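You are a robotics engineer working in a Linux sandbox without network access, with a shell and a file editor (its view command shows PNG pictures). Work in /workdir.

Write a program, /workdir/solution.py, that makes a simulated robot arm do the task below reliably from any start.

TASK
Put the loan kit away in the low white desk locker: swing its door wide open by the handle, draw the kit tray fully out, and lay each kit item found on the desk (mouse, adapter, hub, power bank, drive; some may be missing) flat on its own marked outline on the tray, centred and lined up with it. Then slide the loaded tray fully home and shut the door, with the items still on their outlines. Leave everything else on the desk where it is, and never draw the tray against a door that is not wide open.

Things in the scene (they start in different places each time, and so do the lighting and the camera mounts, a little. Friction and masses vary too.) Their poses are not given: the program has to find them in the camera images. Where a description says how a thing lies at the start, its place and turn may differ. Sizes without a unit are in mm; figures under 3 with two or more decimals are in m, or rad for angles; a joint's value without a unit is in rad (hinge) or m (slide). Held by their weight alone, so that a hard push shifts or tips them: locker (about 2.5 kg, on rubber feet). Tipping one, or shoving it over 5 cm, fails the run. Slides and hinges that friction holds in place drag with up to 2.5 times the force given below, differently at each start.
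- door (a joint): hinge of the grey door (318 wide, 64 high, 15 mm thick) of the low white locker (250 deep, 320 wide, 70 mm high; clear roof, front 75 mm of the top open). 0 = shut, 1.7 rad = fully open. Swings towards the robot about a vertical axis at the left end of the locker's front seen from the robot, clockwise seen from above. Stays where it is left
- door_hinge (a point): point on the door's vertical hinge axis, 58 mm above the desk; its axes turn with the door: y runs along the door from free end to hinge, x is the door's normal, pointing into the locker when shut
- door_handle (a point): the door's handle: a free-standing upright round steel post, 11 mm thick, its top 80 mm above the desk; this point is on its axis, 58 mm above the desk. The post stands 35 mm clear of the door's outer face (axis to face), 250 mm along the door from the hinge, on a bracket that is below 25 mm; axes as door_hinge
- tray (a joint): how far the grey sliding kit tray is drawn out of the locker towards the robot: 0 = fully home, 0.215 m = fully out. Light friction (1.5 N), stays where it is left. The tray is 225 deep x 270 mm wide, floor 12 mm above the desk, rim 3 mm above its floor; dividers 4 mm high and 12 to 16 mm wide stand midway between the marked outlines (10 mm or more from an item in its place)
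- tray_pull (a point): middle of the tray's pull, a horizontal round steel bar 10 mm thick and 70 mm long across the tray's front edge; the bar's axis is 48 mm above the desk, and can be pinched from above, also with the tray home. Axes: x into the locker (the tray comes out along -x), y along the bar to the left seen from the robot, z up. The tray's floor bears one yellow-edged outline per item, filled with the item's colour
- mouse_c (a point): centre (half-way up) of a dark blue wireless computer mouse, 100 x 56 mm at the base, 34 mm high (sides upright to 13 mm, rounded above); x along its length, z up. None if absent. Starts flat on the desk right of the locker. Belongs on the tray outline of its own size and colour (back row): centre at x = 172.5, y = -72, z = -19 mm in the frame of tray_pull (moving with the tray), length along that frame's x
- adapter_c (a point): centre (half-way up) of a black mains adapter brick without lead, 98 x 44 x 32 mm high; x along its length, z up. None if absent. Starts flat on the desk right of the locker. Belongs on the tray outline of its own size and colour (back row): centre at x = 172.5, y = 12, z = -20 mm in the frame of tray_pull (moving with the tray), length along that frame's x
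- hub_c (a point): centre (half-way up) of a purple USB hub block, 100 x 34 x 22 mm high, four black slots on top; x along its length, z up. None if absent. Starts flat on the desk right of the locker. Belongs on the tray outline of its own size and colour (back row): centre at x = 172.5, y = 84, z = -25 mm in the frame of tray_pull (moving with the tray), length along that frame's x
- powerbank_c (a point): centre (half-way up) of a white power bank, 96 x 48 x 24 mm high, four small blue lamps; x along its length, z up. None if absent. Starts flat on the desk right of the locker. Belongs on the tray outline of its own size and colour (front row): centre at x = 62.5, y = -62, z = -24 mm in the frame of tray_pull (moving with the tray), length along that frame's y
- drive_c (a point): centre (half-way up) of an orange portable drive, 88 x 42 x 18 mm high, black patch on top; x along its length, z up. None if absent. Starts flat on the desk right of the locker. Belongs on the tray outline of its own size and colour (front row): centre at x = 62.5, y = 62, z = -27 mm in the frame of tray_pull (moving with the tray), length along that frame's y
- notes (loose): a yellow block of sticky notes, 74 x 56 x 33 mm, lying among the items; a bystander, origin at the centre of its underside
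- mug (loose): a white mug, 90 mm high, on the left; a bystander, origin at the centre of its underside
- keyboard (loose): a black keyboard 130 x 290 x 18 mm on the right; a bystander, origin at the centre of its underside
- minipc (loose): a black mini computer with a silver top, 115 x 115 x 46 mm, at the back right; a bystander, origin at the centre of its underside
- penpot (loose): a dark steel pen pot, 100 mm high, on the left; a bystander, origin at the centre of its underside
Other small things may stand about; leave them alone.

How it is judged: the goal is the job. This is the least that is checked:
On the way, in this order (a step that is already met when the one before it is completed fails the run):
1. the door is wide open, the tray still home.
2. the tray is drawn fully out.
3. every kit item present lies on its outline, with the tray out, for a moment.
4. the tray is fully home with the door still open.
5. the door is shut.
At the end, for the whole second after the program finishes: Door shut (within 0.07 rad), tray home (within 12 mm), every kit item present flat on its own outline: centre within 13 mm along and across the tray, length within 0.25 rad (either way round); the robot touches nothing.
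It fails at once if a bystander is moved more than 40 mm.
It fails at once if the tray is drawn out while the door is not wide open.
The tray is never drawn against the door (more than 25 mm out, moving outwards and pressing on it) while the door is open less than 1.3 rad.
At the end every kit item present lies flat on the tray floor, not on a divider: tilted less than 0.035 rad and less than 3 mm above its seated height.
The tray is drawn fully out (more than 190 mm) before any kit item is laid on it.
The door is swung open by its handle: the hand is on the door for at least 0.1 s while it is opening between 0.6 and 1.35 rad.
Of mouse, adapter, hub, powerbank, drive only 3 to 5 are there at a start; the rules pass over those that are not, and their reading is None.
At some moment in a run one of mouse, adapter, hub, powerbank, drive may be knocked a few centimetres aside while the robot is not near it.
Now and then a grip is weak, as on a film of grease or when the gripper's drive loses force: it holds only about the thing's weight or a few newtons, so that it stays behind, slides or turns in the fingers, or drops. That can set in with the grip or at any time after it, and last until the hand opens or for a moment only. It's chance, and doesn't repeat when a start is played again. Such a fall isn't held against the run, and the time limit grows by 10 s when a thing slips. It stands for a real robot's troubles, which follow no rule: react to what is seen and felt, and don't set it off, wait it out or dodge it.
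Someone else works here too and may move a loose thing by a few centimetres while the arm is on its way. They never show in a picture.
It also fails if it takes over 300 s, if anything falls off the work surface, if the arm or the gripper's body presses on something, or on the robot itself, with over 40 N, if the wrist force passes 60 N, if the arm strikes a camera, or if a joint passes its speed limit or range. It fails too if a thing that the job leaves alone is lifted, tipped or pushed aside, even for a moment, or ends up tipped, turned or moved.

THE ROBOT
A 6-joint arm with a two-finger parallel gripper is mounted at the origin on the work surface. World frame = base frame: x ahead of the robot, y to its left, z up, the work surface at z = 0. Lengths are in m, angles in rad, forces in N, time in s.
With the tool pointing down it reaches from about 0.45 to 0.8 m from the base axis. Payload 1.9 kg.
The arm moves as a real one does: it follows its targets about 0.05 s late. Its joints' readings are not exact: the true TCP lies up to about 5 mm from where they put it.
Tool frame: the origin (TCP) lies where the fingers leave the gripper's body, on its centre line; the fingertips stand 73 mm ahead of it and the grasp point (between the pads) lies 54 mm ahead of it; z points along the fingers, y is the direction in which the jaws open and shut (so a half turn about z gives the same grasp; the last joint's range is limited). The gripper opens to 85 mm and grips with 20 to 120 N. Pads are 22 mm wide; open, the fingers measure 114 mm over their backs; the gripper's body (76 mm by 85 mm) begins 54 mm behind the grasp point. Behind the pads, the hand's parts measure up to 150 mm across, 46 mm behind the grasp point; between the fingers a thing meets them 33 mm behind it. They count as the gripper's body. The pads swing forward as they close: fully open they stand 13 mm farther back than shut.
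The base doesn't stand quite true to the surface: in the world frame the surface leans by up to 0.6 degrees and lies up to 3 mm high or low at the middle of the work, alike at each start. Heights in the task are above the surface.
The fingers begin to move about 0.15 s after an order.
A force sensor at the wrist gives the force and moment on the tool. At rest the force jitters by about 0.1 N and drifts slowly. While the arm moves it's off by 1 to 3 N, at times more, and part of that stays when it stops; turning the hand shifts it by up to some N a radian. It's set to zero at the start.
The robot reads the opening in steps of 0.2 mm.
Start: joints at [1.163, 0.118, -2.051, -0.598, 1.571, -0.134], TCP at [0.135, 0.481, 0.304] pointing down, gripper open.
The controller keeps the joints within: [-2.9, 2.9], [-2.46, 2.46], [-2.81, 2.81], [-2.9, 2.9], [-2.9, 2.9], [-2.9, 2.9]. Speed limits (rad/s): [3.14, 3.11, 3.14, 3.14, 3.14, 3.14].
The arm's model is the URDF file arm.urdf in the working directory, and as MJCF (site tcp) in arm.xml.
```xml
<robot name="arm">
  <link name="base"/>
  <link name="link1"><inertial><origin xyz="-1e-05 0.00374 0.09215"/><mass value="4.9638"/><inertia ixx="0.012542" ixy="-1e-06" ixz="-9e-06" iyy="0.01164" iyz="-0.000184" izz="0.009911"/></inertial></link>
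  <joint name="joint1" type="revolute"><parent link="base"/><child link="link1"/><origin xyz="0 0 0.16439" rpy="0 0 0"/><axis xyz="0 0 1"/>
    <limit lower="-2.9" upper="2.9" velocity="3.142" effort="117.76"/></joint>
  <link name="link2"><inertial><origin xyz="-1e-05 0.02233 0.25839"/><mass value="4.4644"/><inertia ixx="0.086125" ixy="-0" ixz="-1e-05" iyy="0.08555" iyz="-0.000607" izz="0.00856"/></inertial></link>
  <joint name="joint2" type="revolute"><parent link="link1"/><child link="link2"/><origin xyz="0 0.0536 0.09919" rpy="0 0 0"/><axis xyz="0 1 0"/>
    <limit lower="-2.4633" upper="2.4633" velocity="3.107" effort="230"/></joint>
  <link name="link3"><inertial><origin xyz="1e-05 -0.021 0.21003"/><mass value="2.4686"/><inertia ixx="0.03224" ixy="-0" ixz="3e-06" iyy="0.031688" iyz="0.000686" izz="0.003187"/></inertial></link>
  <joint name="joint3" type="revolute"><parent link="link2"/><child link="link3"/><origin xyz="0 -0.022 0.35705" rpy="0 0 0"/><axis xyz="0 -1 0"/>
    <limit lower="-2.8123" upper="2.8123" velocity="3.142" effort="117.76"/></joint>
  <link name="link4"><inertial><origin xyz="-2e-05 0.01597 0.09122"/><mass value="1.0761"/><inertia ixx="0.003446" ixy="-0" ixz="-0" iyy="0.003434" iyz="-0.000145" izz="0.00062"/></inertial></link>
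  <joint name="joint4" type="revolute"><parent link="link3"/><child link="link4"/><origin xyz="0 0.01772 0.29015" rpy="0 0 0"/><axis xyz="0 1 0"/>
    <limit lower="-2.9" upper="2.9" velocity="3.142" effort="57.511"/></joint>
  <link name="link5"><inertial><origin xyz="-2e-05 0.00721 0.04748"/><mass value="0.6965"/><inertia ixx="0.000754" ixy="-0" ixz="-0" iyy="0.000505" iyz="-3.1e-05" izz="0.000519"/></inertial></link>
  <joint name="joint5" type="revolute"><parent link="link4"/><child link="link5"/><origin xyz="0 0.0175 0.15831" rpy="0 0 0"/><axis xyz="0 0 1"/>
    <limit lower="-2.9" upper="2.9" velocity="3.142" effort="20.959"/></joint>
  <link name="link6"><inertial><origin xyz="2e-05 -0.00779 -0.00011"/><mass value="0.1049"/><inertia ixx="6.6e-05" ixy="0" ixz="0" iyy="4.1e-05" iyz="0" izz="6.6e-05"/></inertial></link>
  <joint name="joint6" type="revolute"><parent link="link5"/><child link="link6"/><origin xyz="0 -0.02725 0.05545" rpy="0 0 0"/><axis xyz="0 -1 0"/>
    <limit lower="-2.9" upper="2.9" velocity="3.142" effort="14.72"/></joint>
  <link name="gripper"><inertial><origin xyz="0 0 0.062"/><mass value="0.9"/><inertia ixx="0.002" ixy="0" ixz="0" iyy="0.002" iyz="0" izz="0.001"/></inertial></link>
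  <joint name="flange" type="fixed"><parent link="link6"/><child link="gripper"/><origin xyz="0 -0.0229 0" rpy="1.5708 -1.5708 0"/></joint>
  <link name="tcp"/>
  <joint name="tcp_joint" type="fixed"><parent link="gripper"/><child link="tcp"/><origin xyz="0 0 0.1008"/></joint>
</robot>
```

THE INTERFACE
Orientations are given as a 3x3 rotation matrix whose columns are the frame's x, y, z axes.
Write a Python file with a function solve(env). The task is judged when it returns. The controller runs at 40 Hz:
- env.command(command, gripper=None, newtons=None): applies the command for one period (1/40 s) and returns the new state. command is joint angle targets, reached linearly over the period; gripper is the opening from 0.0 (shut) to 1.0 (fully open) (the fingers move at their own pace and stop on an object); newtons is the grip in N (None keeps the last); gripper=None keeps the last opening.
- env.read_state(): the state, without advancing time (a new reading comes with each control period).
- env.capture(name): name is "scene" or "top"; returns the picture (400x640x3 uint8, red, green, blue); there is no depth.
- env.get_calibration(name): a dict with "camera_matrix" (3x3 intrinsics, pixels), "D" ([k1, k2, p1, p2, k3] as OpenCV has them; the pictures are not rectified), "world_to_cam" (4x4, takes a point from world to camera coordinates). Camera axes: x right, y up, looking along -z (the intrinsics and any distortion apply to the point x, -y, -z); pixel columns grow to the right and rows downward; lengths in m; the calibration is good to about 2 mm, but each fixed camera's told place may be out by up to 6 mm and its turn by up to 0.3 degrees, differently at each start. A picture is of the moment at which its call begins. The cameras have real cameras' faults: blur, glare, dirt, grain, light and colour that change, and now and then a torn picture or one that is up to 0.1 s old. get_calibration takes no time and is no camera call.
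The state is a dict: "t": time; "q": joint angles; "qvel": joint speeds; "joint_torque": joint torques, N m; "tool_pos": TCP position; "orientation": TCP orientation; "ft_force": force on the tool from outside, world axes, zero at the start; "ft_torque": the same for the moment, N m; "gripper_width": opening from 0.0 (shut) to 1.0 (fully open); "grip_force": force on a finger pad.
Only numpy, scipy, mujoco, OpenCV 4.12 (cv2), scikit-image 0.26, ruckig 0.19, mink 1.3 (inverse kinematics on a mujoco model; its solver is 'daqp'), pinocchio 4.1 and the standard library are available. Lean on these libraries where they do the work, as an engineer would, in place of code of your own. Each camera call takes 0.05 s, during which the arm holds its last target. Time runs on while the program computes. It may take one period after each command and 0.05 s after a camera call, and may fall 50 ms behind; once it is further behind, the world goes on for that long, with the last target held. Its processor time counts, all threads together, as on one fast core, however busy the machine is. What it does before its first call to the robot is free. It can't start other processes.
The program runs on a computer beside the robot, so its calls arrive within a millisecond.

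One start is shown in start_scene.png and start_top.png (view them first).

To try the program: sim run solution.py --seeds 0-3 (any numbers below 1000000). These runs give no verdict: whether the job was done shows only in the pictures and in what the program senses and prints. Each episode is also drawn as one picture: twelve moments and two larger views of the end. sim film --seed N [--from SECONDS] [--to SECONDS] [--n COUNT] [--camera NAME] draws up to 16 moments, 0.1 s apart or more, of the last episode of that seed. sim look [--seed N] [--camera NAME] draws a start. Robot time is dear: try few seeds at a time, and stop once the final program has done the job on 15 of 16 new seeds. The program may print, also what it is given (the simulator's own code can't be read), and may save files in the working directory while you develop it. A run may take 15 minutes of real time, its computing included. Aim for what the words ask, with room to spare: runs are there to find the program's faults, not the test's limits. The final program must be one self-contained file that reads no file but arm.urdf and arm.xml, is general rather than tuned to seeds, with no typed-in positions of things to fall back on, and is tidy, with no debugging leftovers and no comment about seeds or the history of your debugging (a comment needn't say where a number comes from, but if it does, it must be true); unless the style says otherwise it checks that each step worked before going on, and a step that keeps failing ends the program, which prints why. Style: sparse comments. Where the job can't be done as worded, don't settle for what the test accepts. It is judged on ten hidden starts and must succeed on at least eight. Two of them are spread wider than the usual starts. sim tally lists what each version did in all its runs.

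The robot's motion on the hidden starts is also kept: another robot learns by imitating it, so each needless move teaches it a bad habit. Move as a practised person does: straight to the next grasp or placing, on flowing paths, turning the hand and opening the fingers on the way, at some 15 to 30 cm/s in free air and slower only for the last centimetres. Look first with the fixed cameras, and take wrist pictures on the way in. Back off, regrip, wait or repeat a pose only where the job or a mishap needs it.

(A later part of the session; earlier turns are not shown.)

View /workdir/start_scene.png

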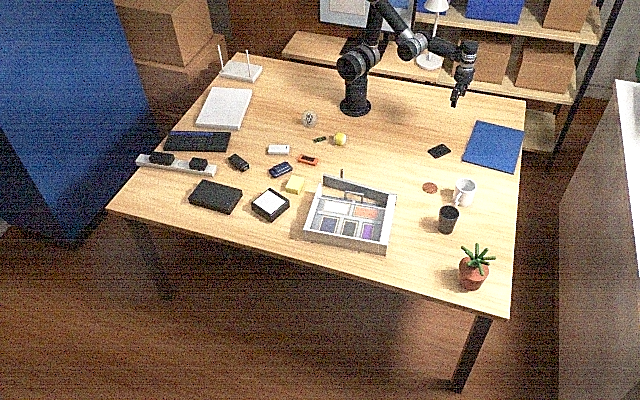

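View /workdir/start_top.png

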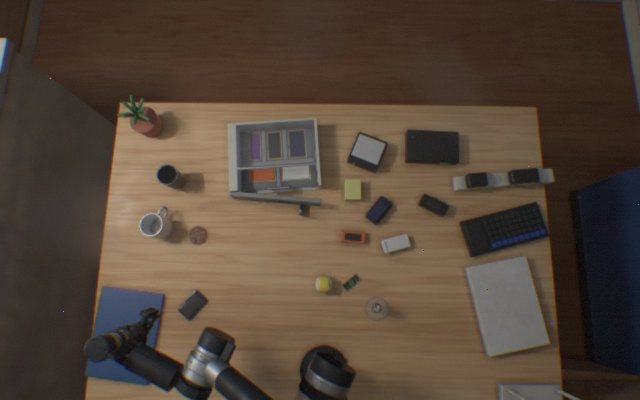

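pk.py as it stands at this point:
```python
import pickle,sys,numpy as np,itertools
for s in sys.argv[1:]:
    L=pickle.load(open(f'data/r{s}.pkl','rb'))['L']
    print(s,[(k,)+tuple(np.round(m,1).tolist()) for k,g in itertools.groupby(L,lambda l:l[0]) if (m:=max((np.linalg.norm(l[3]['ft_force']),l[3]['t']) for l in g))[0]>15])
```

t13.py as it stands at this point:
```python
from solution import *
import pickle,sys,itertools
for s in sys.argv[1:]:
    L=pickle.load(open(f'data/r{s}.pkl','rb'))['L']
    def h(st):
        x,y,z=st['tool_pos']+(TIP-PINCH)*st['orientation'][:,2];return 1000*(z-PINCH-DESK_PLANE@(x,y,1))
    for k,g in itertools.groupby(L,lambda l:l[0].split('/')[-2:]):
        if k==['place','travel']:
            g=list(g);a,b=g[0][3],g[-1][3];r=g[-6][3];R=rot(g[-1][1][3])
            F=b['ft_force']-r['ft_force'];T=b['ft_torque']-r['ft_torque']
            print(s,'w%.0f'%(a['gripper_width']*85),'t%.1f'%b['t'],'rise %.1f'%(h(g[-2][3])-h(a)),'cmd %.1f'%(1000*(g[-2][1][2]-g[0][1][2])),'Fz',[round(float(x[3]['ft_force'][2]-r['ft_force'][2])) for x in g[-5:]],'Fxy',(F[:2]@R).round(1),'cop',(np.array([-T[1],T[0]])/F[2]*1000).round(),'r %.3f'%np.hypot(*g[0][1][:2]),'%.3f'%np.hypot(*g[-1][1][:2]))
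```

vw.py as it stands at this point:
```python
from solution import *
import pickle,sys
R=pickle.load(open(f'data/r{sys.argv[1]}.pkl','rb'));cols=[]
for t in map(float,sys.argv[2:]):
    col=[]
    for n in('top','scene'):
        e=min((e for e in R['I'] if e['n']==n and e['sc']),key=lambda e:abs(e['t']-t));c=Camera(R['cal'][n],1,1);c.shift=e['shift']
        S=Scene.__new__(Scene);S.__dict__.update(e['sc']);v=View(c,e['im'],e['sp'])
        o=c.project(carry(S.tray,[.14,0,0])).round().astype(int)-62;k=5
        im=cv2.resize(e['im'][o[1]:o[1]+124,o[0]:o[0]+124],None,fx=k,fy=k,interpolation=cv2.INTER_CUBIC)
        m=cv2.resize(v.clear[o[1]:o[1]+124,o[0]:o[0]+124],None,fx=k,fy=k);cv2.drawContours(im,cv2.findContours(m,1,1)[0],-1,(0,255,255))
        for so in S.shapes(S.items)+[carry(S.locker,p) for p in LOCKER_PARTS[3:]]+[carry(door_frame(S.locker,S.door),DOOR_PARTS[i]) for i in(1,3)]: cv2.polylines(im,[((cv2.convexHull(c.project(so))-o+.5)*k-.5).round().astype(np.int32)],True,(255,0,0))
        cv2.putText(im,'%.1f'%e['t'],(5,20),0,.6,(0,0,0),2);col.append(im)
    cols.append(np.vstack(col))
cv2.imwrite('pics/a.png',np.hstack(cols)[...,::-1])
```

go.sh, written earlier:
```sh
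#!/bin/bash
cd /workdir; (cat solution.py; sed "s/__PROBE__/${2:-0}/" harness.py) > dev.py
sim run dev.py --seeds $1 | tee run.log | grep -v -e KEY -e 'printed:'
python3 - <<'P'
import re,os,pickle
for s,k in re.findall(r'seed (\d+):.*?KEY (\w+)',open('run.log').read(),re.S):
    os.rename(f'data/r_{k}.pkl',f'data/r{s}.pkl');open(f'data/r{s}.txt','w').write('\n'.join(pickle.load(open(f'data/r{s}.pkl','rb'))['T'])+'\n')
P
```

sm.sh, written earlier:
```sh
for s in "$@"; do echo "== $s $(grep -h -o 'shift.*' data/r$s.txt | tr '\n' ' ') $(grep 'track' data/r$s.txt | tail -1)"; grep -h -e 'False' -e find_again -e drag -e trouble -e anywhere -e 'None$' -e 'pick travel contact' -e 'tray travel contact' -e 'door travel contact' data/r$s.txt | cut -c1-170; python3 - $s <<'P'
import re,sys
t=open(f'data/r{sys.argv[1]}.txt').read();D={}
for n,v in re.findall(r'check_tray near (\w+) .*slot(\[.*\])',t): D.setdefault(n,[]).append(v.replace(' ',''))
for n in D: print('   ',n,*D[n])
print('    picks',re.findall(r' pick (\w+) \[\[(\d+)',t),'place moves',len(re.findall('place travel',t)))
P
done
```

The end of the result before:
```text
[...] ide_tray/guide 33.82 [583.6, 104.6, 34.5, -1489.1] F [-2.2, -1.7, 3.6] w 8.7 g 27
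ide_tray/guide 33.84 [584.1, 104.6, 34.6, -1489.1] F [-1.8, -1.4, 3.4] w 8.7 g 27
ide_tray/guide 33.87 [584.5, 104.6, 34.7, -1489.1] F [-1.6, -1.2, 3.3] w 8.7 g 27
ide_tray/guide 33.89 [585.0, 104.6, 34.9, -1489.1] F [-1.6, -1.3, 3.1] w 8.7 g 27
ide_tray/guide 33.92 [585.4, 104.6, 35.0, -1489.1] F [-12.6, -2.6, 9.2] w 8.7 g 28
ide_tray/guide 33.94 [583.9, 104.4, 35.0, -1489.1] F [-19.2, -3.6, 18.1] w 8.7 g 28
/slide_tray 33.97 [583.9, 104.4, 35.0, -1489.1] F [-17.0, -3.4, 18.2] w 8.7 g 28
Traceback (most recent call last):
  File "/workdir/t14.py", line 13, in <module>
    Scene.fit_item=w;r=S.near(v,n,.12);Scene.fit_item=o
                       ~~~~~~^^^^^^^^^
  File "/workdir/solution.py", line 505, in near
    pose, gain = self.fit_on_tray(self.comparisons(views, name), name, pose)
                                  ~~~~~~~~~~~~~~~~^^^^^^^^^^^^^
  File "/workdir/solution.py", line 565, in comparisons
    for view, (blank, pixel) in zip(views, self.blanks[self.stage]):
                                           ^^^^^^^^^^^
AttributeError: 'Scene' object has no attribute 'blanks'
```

```bash
cd /workdir && export OPENBLAS_NUM_THREADS=1; ./go.sh 104-107; bash sm.sh 104 105 106 107; python3 pk.py 104 105 106 107; python3 t13.py 104 105 106 107
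```

```text
seed 104: ran (50.0 s, 2.27 s of it while the program computed)
  peaks (forces smoothed over 0.04 s; joint_speed as a share of its limit): {'wrist_N': 22.37, 'joint_speed': 0.47}; upsets: ['adapter knocked at 32.0 s']
    Put away: adapter, hub, powerbank, drive
seed 105: ran (49.63 s, 2.52 s of it while the program computed)
  peaks (forces smoothed over 0.04 s; joint_speed as a share of its limit): {'wrist_N': 19.46, 'joint_speed': 0.6}; upsets: ['mouse was moved 29 mm at 3.5 s', 'adapter knocked at 31.7 s']
    Put away: mouse, adapter, powerbank, drive
seed 106: ran (53.28 s, 2.76 s of it while the program computed)
  peaks (forces smoothed over 0.04 s; joint_speed as a share of its limit): {'wrist_N': 21.56, 'joint_speed': 0.58}; upsets: ['adapter knocked at 48.1 s']
    Put away: mouse, adapter, hub, powerbank, drive
seed 107: ran (47.19 s, 2.37 s of it while the program computed)
  peaks (forces smoothed over 0.04 s; joint_speed as a share of its limit): {'wrist_N': 25.63, 'joint_speed': 0.44}
    Put away: mouse, adapter, powerbank, drive
seed 104 drawn, picture: /workdir/pics/film_52_104.png
seed 105 drawn, picture: /workdir/pics/film_52_105.png
seed 106 drawn, picture: /workdir/pics/film_52_106.png
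seed 107 drawn, picture: /workdir/pics/film_52_107.png
4 run
== 104 shift [-0.   0.4] shift [0.6 0. ]  47.53 /swing_door track [549, 157, 73] out 0.0 door -0.005
    hub [2,-1,2] [3,-1,-1] [2,-1,-1] [3,-1,4] [7,-1,-23] [6,-1,-13]
    drive [-1,0,0] [-1,0,2] [-2,1,-19] [-1,-4,2] [-2,-3,11]
    adapter [6,-9,-7] [7,-9,1] [14,-10,1] [13,-11,6]
    powerbank [8,-1,12] [7,-2,21] [6,-3,34]
    picks [('hub', '420'), ('drive', '420'), ('adapter', '420'), ('powerbank', '420')] place moves 5
== 105 shift [ 0.1 -1.4] shift [-4.2 -0.3] shift [-1.7 -0.2]  47.14 /swing_door track [620, 136, 120] out 0.0 door -0.001
14.32 /pick travel trouble [470, -251, 85, -128] dz 78.0 w 66.0
14.43  pick drive [[420, 0, 0, 7, 66]] False w 66.0
14.48  near drive 2 [(0.37, 0.1)] None
14.57 /pick near drive 1 [(0.5, 0.2), (0.45, 0.16)] None
15.03 /pick travel trouble [475, -256, 85, 94] dz 78.0 w 66.0
15.12  pick drive [[420, 0, 0, 7, 66]] False w 66.0
15.18  near drive 2 [(0.35, 0.22)] None
    drive [-1,0,-7] [-1,0,-4] [-2,0,-2] [-2,1,-19] [-1,-6,1] [-1,-5,5]
    adapter [3,-1,46] [-8,8,16] [-8,8,17] [-5,9,7] [-5,8,11]
    mouse [0,0,5] [0,0,5] [7,-1,10] [7,-2,16]
    powerbank [7,-1,-15] [7,-2,-9] [7,3,-95]
    picks [('drive', '420'), ('drive', '420'), ('drive', '420'), ('adapter', '820'), ('mouse', '300'), ('powerbank', '420')] place moves 4
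== 106 shift [0.6 4. ] shift [-0.9 -0.1]  50.77 /swing_door track [563, 76, 113] out 0.0 door -0.009
    hub [-3,-4,-9] [-3,-4,-10] [-3,-4,-14] [-3,-4,-13] [-3,-4,-14] [6,-4,-19] [4,-4,-12]
    drive [0,0,-4] [0,0,-2] [1,0,-4] [1,0,-10] [1,-6,-11] [0,-5,-5]
    adapter [6,-6,16] [6,-7,9] [6,-6,14] [15,-7,34] [16,-7,11]
    mouse [3,-3,2] [3,-3,-1] [10,-5,30] [10,-5,29]
    powerbank [0,-2,-13] [-1,-7,-11] [-1,-7,-1]
    picks [('hub', '420'), ('drive', '420'), ('adapter', '420'), ('mouse', '300'), ('powerbank', '420')] place moves 5
== 107 shift [0.8 8.1] shift [-3.9 -0.7]  44.70 /swing_door track [587, 102, 167] out 0.0 door -0.014
    drive [1,-1,-5] [1,-1,-6] [2,-1,-8] [1,-1,-30] [3,-7,-11] [2,-6,6]
    adapter [1,-2,30] [1,-2,60] [1,-7,-14] [6,-3,15] [3,-1,31]
    mouse [4,0,4] [4,0,9] [9,1,4] [9,1,11]
    powerbank [-4,0,-34] [-4,-2,37] [-4,2,-117]
    picks [('drive', '420'), ('adapter', '420'), ('mouse', '300'), ('powerbank', '420')] place moves 4
104 [('/slide_tray/swing_door/guide', 18.7, 5.3), ('/place/travel', 15.3, 30.6), ('/slide_tray/guide', 24.8, 41.3), ('/slide_tray', 23.8, 41.3), ('/swing_door/pinch', 18.9, 43.9), ('/swing_door/guide', 17.9, 47.3), ('/swing_door', 15.9, 47.4)]
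105 [('/slide_tray/guide', 22.4, 39.8), ('/slide_tray', 21.0, 39.9), ('/swing_door/pinch', 20.8, 43.5)]
106 [('/slide_tray/swing_door/guide', 17.1, 5.4), ('/place/travel', 16.3, 18.4), ('/place/travel', 15.1, 35.8), ('/slide_tray/guide', 25.4, 44.5), ('/slide_tray', 23.4, 44.6), ('/swing_door/guide', 21.1, 50.5), ('/swing_door', 19.4, 50.6)]
107 [('/place/travel', 16.8, 28.9), ('/slide_tray/guide', 28.3, 38.5), ('/slide_tray', 26.9, 38.5), ('/swing_door/guide', 19.0, 44.5), ('/swing_door', 18.3, 44.5)]
104 w33 t18.2 rise 12.0 cmd 9.1 Fz [0, 0, 0, 15, 16] Fxy [-2.3 -1.7] cop [-27. -32.] r 0.677 0.555
104 w41 t25.1 rise 11.9 cmd 9.1 Fz [0, 0, 0, 7, 3] Fxy [1.2 0.6] cop [ 38. -24.] r 0.481 0.447
104 w43 t30.6 rise 12.1 cmd 9.1 Fz [0, 0, 0, 14, 16] Fxy [-2.9 -2.8] cop [-17. -32.] r 0.675 0.532
104 w47 t37.4 rise 11.3 cmd 9.4 Fz [0, -1, -1, -1, -1] Fxy [-0.1 -0.7] cop [-287.  -55.] r 0.628 0.415
105 w41 t19.4 rise 11.9 cmd 9.1 Fz [-1, -1, -1, 6, 3] Fxy [ 1.6 -1. ] cop [ 13. -28.] r 0.547 0.502
105 w43 t25.9 rise 12.0 cmd 9.1 Fz [0, 0, 0, 8, 14] Fxy [-1.2 -2.4] cop [ -9. -22.] r 0.445 0.588
105 w55 t30.6 rise 12.1 cmd 9.2 Fz [1, 1, 1, 11, 16] Fxy [-0.5 -0.9] cop [-13. -11.] r 0.657 0.593
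105 w47 t36.0 rise 12.1 cmd 9.5 Fz [0, 0, 1, 9, 3] Fxy [-1.1 -1.5] cop [ 49. -32.] r 0.696 0.485
106 w33 t18.4 rise 12.0 cmd 9.1 Fz [0, 0, 0, 4, 17] Fxy [-3.3 -1.2] cop [-29.  -6.] r 0.447 0.536
106 w41 t24.6 rise 11.3 cmd 9.0 Fz [0, 0, 4, 3, 3] Fxy [-0.3 -1. ] cop [50. -5.] r 0.486 0.426
106 w43 t31.0 rise 12.0 cmd 9.1 Fz [-1, -1, -1, 13, 14] Fxy [-3.1 -0.1] cop [-42.   5.] r 0.599 0.528
106 w55 t35.8 rise 12.1 cmd 9.2 Fz [0, 0, 1, 14, 16] Fxy [-3.4 -0.6] cop [-39.  22.] r 0.495 0.531
106 w47 t40.7 rise 12.2 cmd 9.5 Fz [0, 0, 0, 5, 4] Fxy [-0.1  0.7] cop [ -2. -24.] r 0.678 0.423
107 w41 t17.6 rise 11.9 cmd 9.1 Fz [0, -1, 0, 8, 5] Fxy [1.  0.3] cop [ 27. -38.] r 0.435 0.453
107 w43 t23.4 rise 12.1 cmd 9.1 Fz [0, 0, 1, 14, 16] Fxy [-3.1 -2.1] cop [-18.  -6.] r 0.541 0.555
107 w55 t28.9 rise 12.0 cmd 9.2 Fz [0, 0, -1, 12, 17] Fxy [-3.1  0.1] cop [-39.   7.] r 0.682 0.559
107 w47 t34.7 rise 11.8 cmd 9.1 Fz [0, 0, 0, 5, 3] Fxy [ 1.1 -0.5] cop [31. -6.] r 0.534 0.451
```

```bash
cd /workdir && export OPENBLAS_NUM_THREADS=1; sed -n 14,42p data/r105.txt; grep -h -E "powerbank|place travel" data/r104.txt data/r100.txt| cut -c1-120; grep "place travel" data/r106.txt; python3 vw.py 105 12.5 14.2 14.95
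```

View /workdir/pics/a.png

```text
12.35 /slide_tray shift [-1.7 -0.2]
12.43  near mouse 2 [(0.87, 0.79)] [647, -110, 2629]
12.43  near adapter 2 [(0.81, 0.76)] [345, -297, 2465]
12.43  near powerbank 2 [(0.91, 0.87)] [651, -245, 134]
12.47  near drive 2 [(0.66, 0.63)] [472, -266, -75]
12.53 /pick near drive 1 [(0.53, 0.33), (0.36, 0.06)] [482, -267, 2672]
14.22 /pick/travel near drive 1 [(0.42, 0.12), (0.36, 0.23)] [489, -261, 3042]
14.32 /pick travel trouble [470, -251, 85, -128] dz 78.0 w 66.0
14.43  pick drive [[420, 0, 0, 7, 66]] False w 66.0
14.43  near mouse 2 [(0.87, 0.78)] [647, -110, 2632]
14.43  near adapter 2 [(0.57, 0.49)] [344, -297, 2484]
14.48  near powerbank 2 [(0.89, 0.86)] [651, -245, 133]
14.48  near drive 2 [(0.37, 0.1)] None
14.57 /pick near drive 1 [(0.5, 0.2), (0.45, 0.16)] None
14.93 /pick/travel near drive 1 [(0.44, 0.34), (0.43, 0.14)] [476, -269, 3063]
15.03 /pick travel trouble [475, -256, 85, 94] dz 78.0 w 66.0
15.12  pick drive [[420, 0, 0, 7, 66]] False w 66.0
15.12  near mouse 2 [(0.88, 0.79)] [647, -110, 2629]
15.12  near adapter 2 [(0.54, 0.42)] [344, -298, 2481]
15.18  near powerbank 2 [(0.9, 0.86)] [651, -245, 133]
15.18  near drive 2 [(0.35, 0.22)] None
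15.26 /pick near drive 1 [(0.48, 0.31), (0.45, 0.13)] [488, -263, 3044]
15.41 /pick/travel near drive 1 [(0.46, 0.3), (0.45, 0.16)] [489, -263, 3057]
16.36 /pick travel done [476, -269, 7, -79] dz 0.0 w 66.0
16.52 /pick track [623, 137, 114] out 212.0 door 1.659
16.59  pick drive [[420, 0, 0, 7, 66]] True w 41.2
19.44 /place travel contact [468, 182, 17, -1457] dz 0.9 w 41.2
19.67  place drive [[420, 0, 0, 7, 66]] None w 50.5
19.67  near mouse 2 [(0.88, 0.79)] [647, -110, 2629]
0.92  discover {'adapter': [670, -80, 1687], 'hub': [632, -240, 2683], 'powerbank': [538, -323, 969], 'drive': [368, -30
12.02  near powerbank 2 [(0.87, 0.85)] [538, -323, 970]
18.22 /place travel contact [501, 238, 17, 70] dz 0.9 w 33.3
18.44  near powerbank 2 [(0.87, 0.85)] [538, -323, 970]
25.06 /place travel contact [396, 208, 17, -1500] dz 0.9 w 41.2
25.28  near powerbank 2 [(0.87, 0.85)] [538, -323, 969]
30.65 /place travel contact [506, 166, 17, 75] dz 0.9 w 43.5
30.88  near powerbank 2 [(0.87, 0.85)] [538, -323, 969]
30.88 /pick near powerbank 1 [(0.85, 0.81)] [533, -329, 977]
33.02 /pick/travel near powerbank 1 [(0.75, 0.71)] [533, -328, 986]
34.16  pick powerbank [[420, 0, 0, 7, 72]] True w 47.2
36.81 /place travel contact [405, 84, 20, 1645] dz 3.5 w 47.0
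37.43 /place travel done [405, 91, 16, 1645] dz 0.0 w 47.0
37.66  place powerbank [[420, 0, 0, 7, 72]] None w 56.5
37.66  discover {'adapter': [516, 158, 67], 'hub': [507, 237, 73], 'powerbank': [405, 84, 1645], 'drive': [396, 206, 164
39.28 /slide_tray/check_tray near powerbank 2 0 slot[8, -1, 12]
44.33 /swing_door/check_tray near powerbank 2 0 slot[7, -2, 21]
47.63 /check_tray near powerbank 2 0 slot[6, -3, 34]
0.98  discover {'mouse': [397, -320, 1684], 'hub': [384, -194, 244], 'powerbank': [540, -216, 346]}
12.31  near powerbank 2 [(0.92, 0.87)] [575, -196, 353]
18.02 /place travel contact [553, 217, 16, 80] dz 0.3 w 33.3
18.25  near powerbank 2 [(0.92, 0.86)] [575, -196, 354]
24.47 /place travel contact [566, 61, 15, 78] dz 1.2 w 55.1
24.69  near powerbank 2 [(0.84, 0.82)] [575, -197, 354]
24.69 /pick near powerbank 1 [(0.74, 0.69)] [576, -200, 337]
26.07 /pick/travel near powerbank 1 [(0.86, 0.74)] [569, -201, 323]
27.19  pick powerbank [[420, 0, 0, 7, 72]] True w 47.2
29.47 /place travel contact [457, 62, 17, 1648] dz 0.9 w 47.2
29.69  place powerbank [[420, 0, 0, 7, 72]] None w 56.5
29.81  discover {'mouse': [564, 62, 117], 'hub': [559, 217, 83], 'powerbank': [457, 62, 1648]}
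31.33 /slide_tray/check_tray near powerbank 2 0 slot[7, 1, 16]
37.29 /swing_door/check_tray near powerbank 2 0 slot[6, -1, -25]
40.59 /check_tray near powerbank 2 0 slot[4, 1, -52]
18.39 /place travel contact [513, 155, 17, 113] dz 0.9 w 33.3
24.57 /place travel done [409, 120, 16, 1684] dz 0.0 w 41.2
30.98 /place travel contact [521, 83, 17, 112] dz 0.9 w 43.5
35.79 /place travel contact [531, 0, 15, 113] dz 1.2 w 55.1
40.74 /place travel contact [423, -3, 18, 1684] dz 1.5 w 47.2
```

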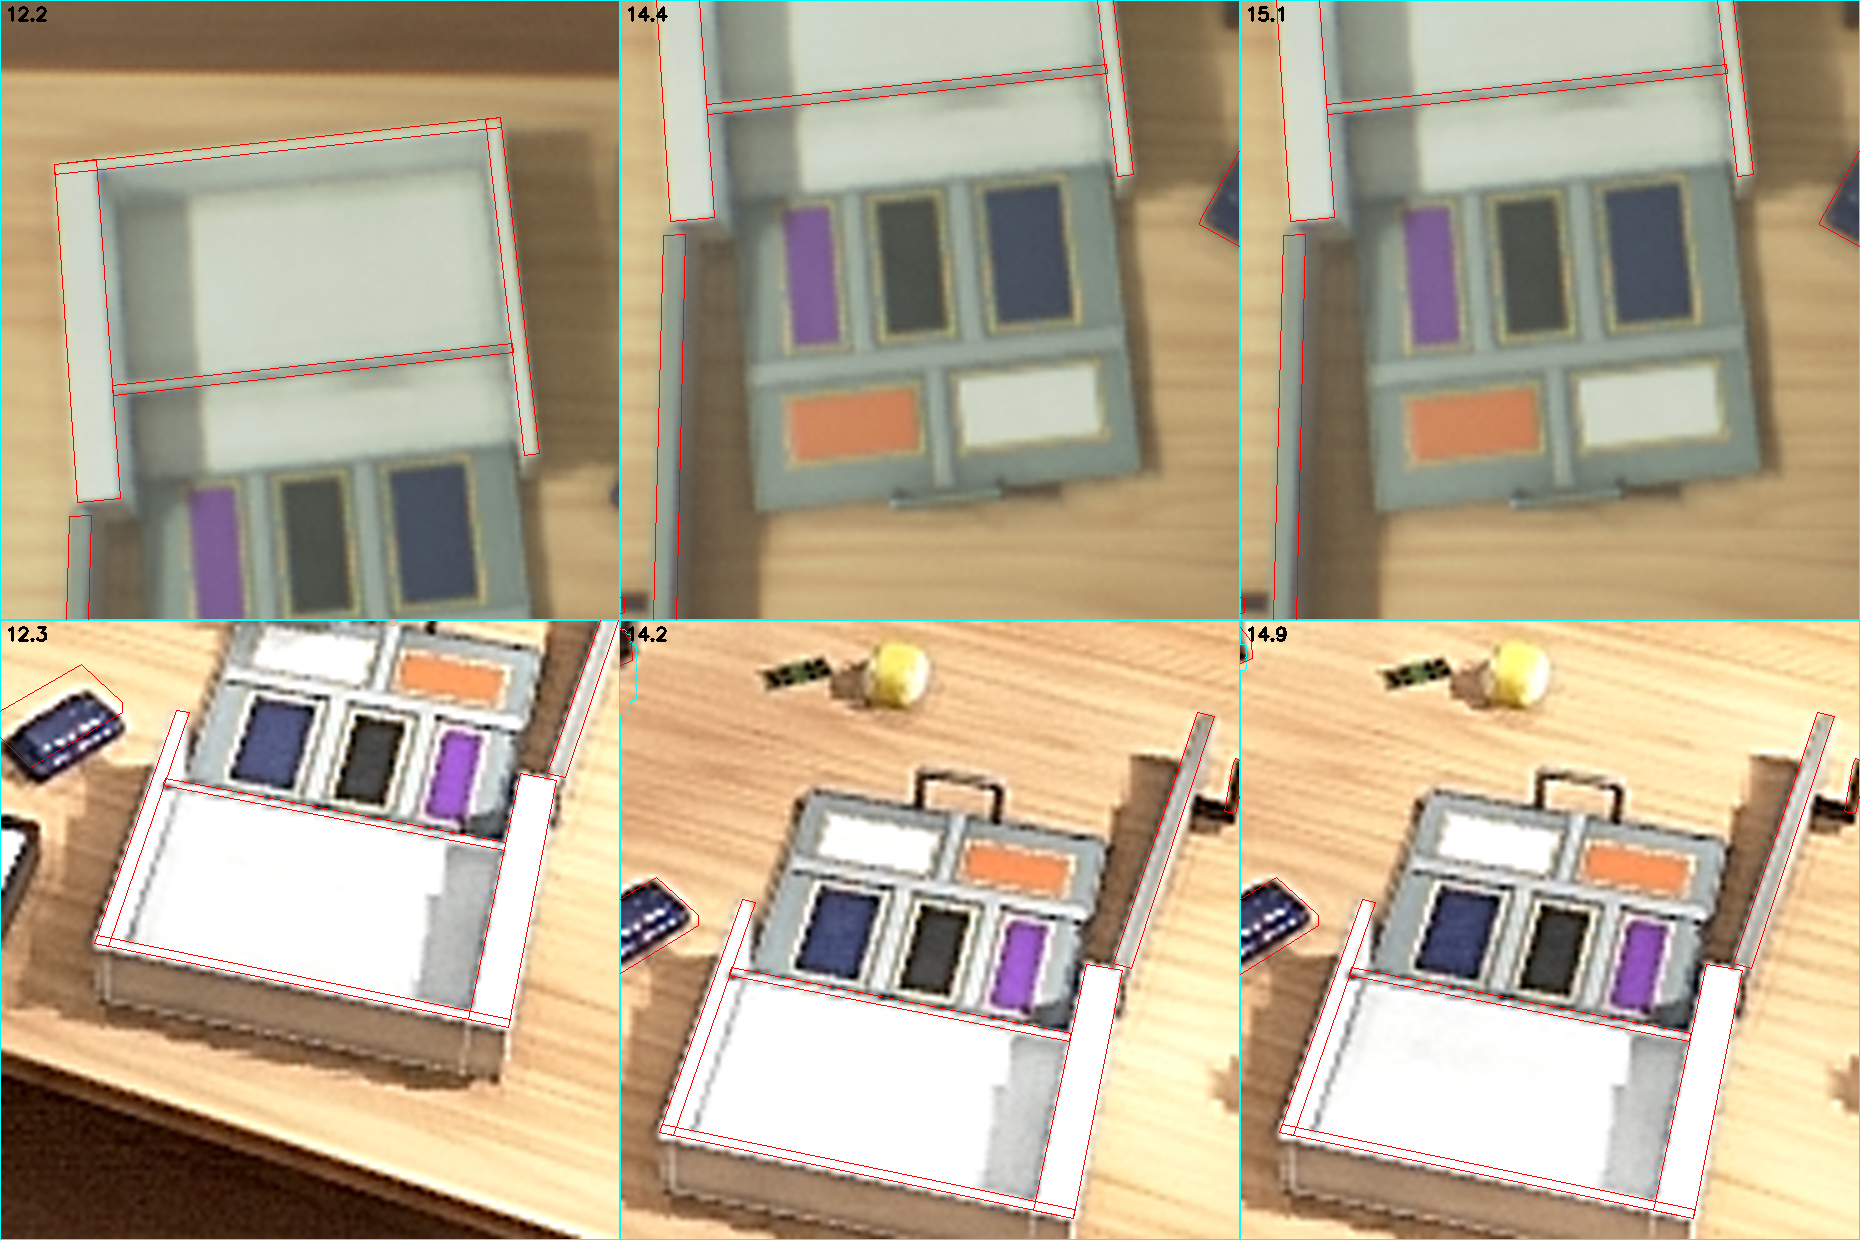

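```bash
cd /workdir && cat > t18.py <<'E'
import re,sys,numpy as np
rows=[];N=[]
for s in sys.argv[1:]:
    pk={};pl={};done=set();sh=np.zeros(2);cnt=0
    for l in open(f'data/r{s}.txt'):
        if m:=re.search(r'shift \[(.*)\]',l): last=np.array(m[1].split(),float);sh+=last
        if m:=re.search(r'/pick travel done (\[.*?\])',l): p=eval(m[1]);cnt=0
        if m:=re.search(r'/place travel \w+ (\[.*?\])',l):
            cnt+=1;q=eval(m[1])
        if (m:=re.search(r' place (\w+) \[\[\d+, (-?\d+)',l)) and cnt==1 and m[1] not in pl: pl[m[1]]=(p,q)
        if (m:=re.search(r'check_tray near (\w+) .*slot(\[.*\])',l)) and m[1] in pl and m[1] not in done:
            n=m[1];done.add(n);r=eval(m[2]);a,b=pl[n];front=n in('drive','powerbank')
            if abs(r[1])>6: continue
            sg=np.sign(np.sin(b[3]/1e3) if front else np.cos(b[3]/1e3));e=sg*(r[0]+(0 if front else 2.5));u=np.array([np.cos(a[3]/1e3),np.sin(a[3]/1e3)])
            rows.append([e,*u,sg*front,sg*(n=='hub'),sg*(n in('mouse','adapter')),u[0]*(a[0]-520)/100,u[1]*(a[1]+220)/100,u[0]*(a[1]+220)/100,u[1]*(a[0]-520)/100,u[0]*sh[0],u[1]*sh[1]]);N.append((s,n))
R=np.array(rows);print(len(R),R[:,0].std())
for c in([1,2],[1,2,3,4,5],[1,2,3,4,5,6,7,8,9],[1,2,3,4,5,10,11],list(range(1,12))):
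    A=R[:,c];x=np.linalg.lstsq(A,R[:,0],rcond=None)[0];e=R[:,0]-A@x;print(c,x.round(1),'+-',(e.std()*np.sqrt(np.diag(np.linalg.inv(A.T@A)))).round(1),e.std().round(2))
E
python3 t18.py 2 3 4 6 8 9 10 11 12 13 100 101 102 103 104 105 106 107
```

```text
63 3.467209533632685
[1, 2] [3.7 0.3] +- [0.6 0.6] 3.36
[1, 2, 3, 4, 5] [ 2.2  1.5 -0.6  3.5  3.1] +- [0.5 0.7 0.6 0.9 0.7] 2.76
[1, 2, 3, 4, 5, 6, 7, 8, 9] [ 2.3  2.1 -0.7  3.3  3.2  0.6  0.3 -0.8  1.3] +- [0.5 0.7 0.6 0.8 0.6 0.5 0.6 0.6 0.5] 2.52
[1, 2, 3, 4, 5, 10, 11] [ 1.7  1.7 -0.8  3.7  3.  -0.2  0. ] +- [0.7 0.7 0.7 0.9 0.7 0.1 0.1] 2.72
[1, 2, 3, 4, 5, 6, 7, 8, 9, 10, 11] [ 1.4  2.4 -1.1  3.6  3.1  0.8  0.6 -1.2  1.3 -0.3  0.2] +- [0.6 0.7 0.6 0.8 0.6 0.5 0.6 0.6 0.5 0.1 0.1] 2.4
```

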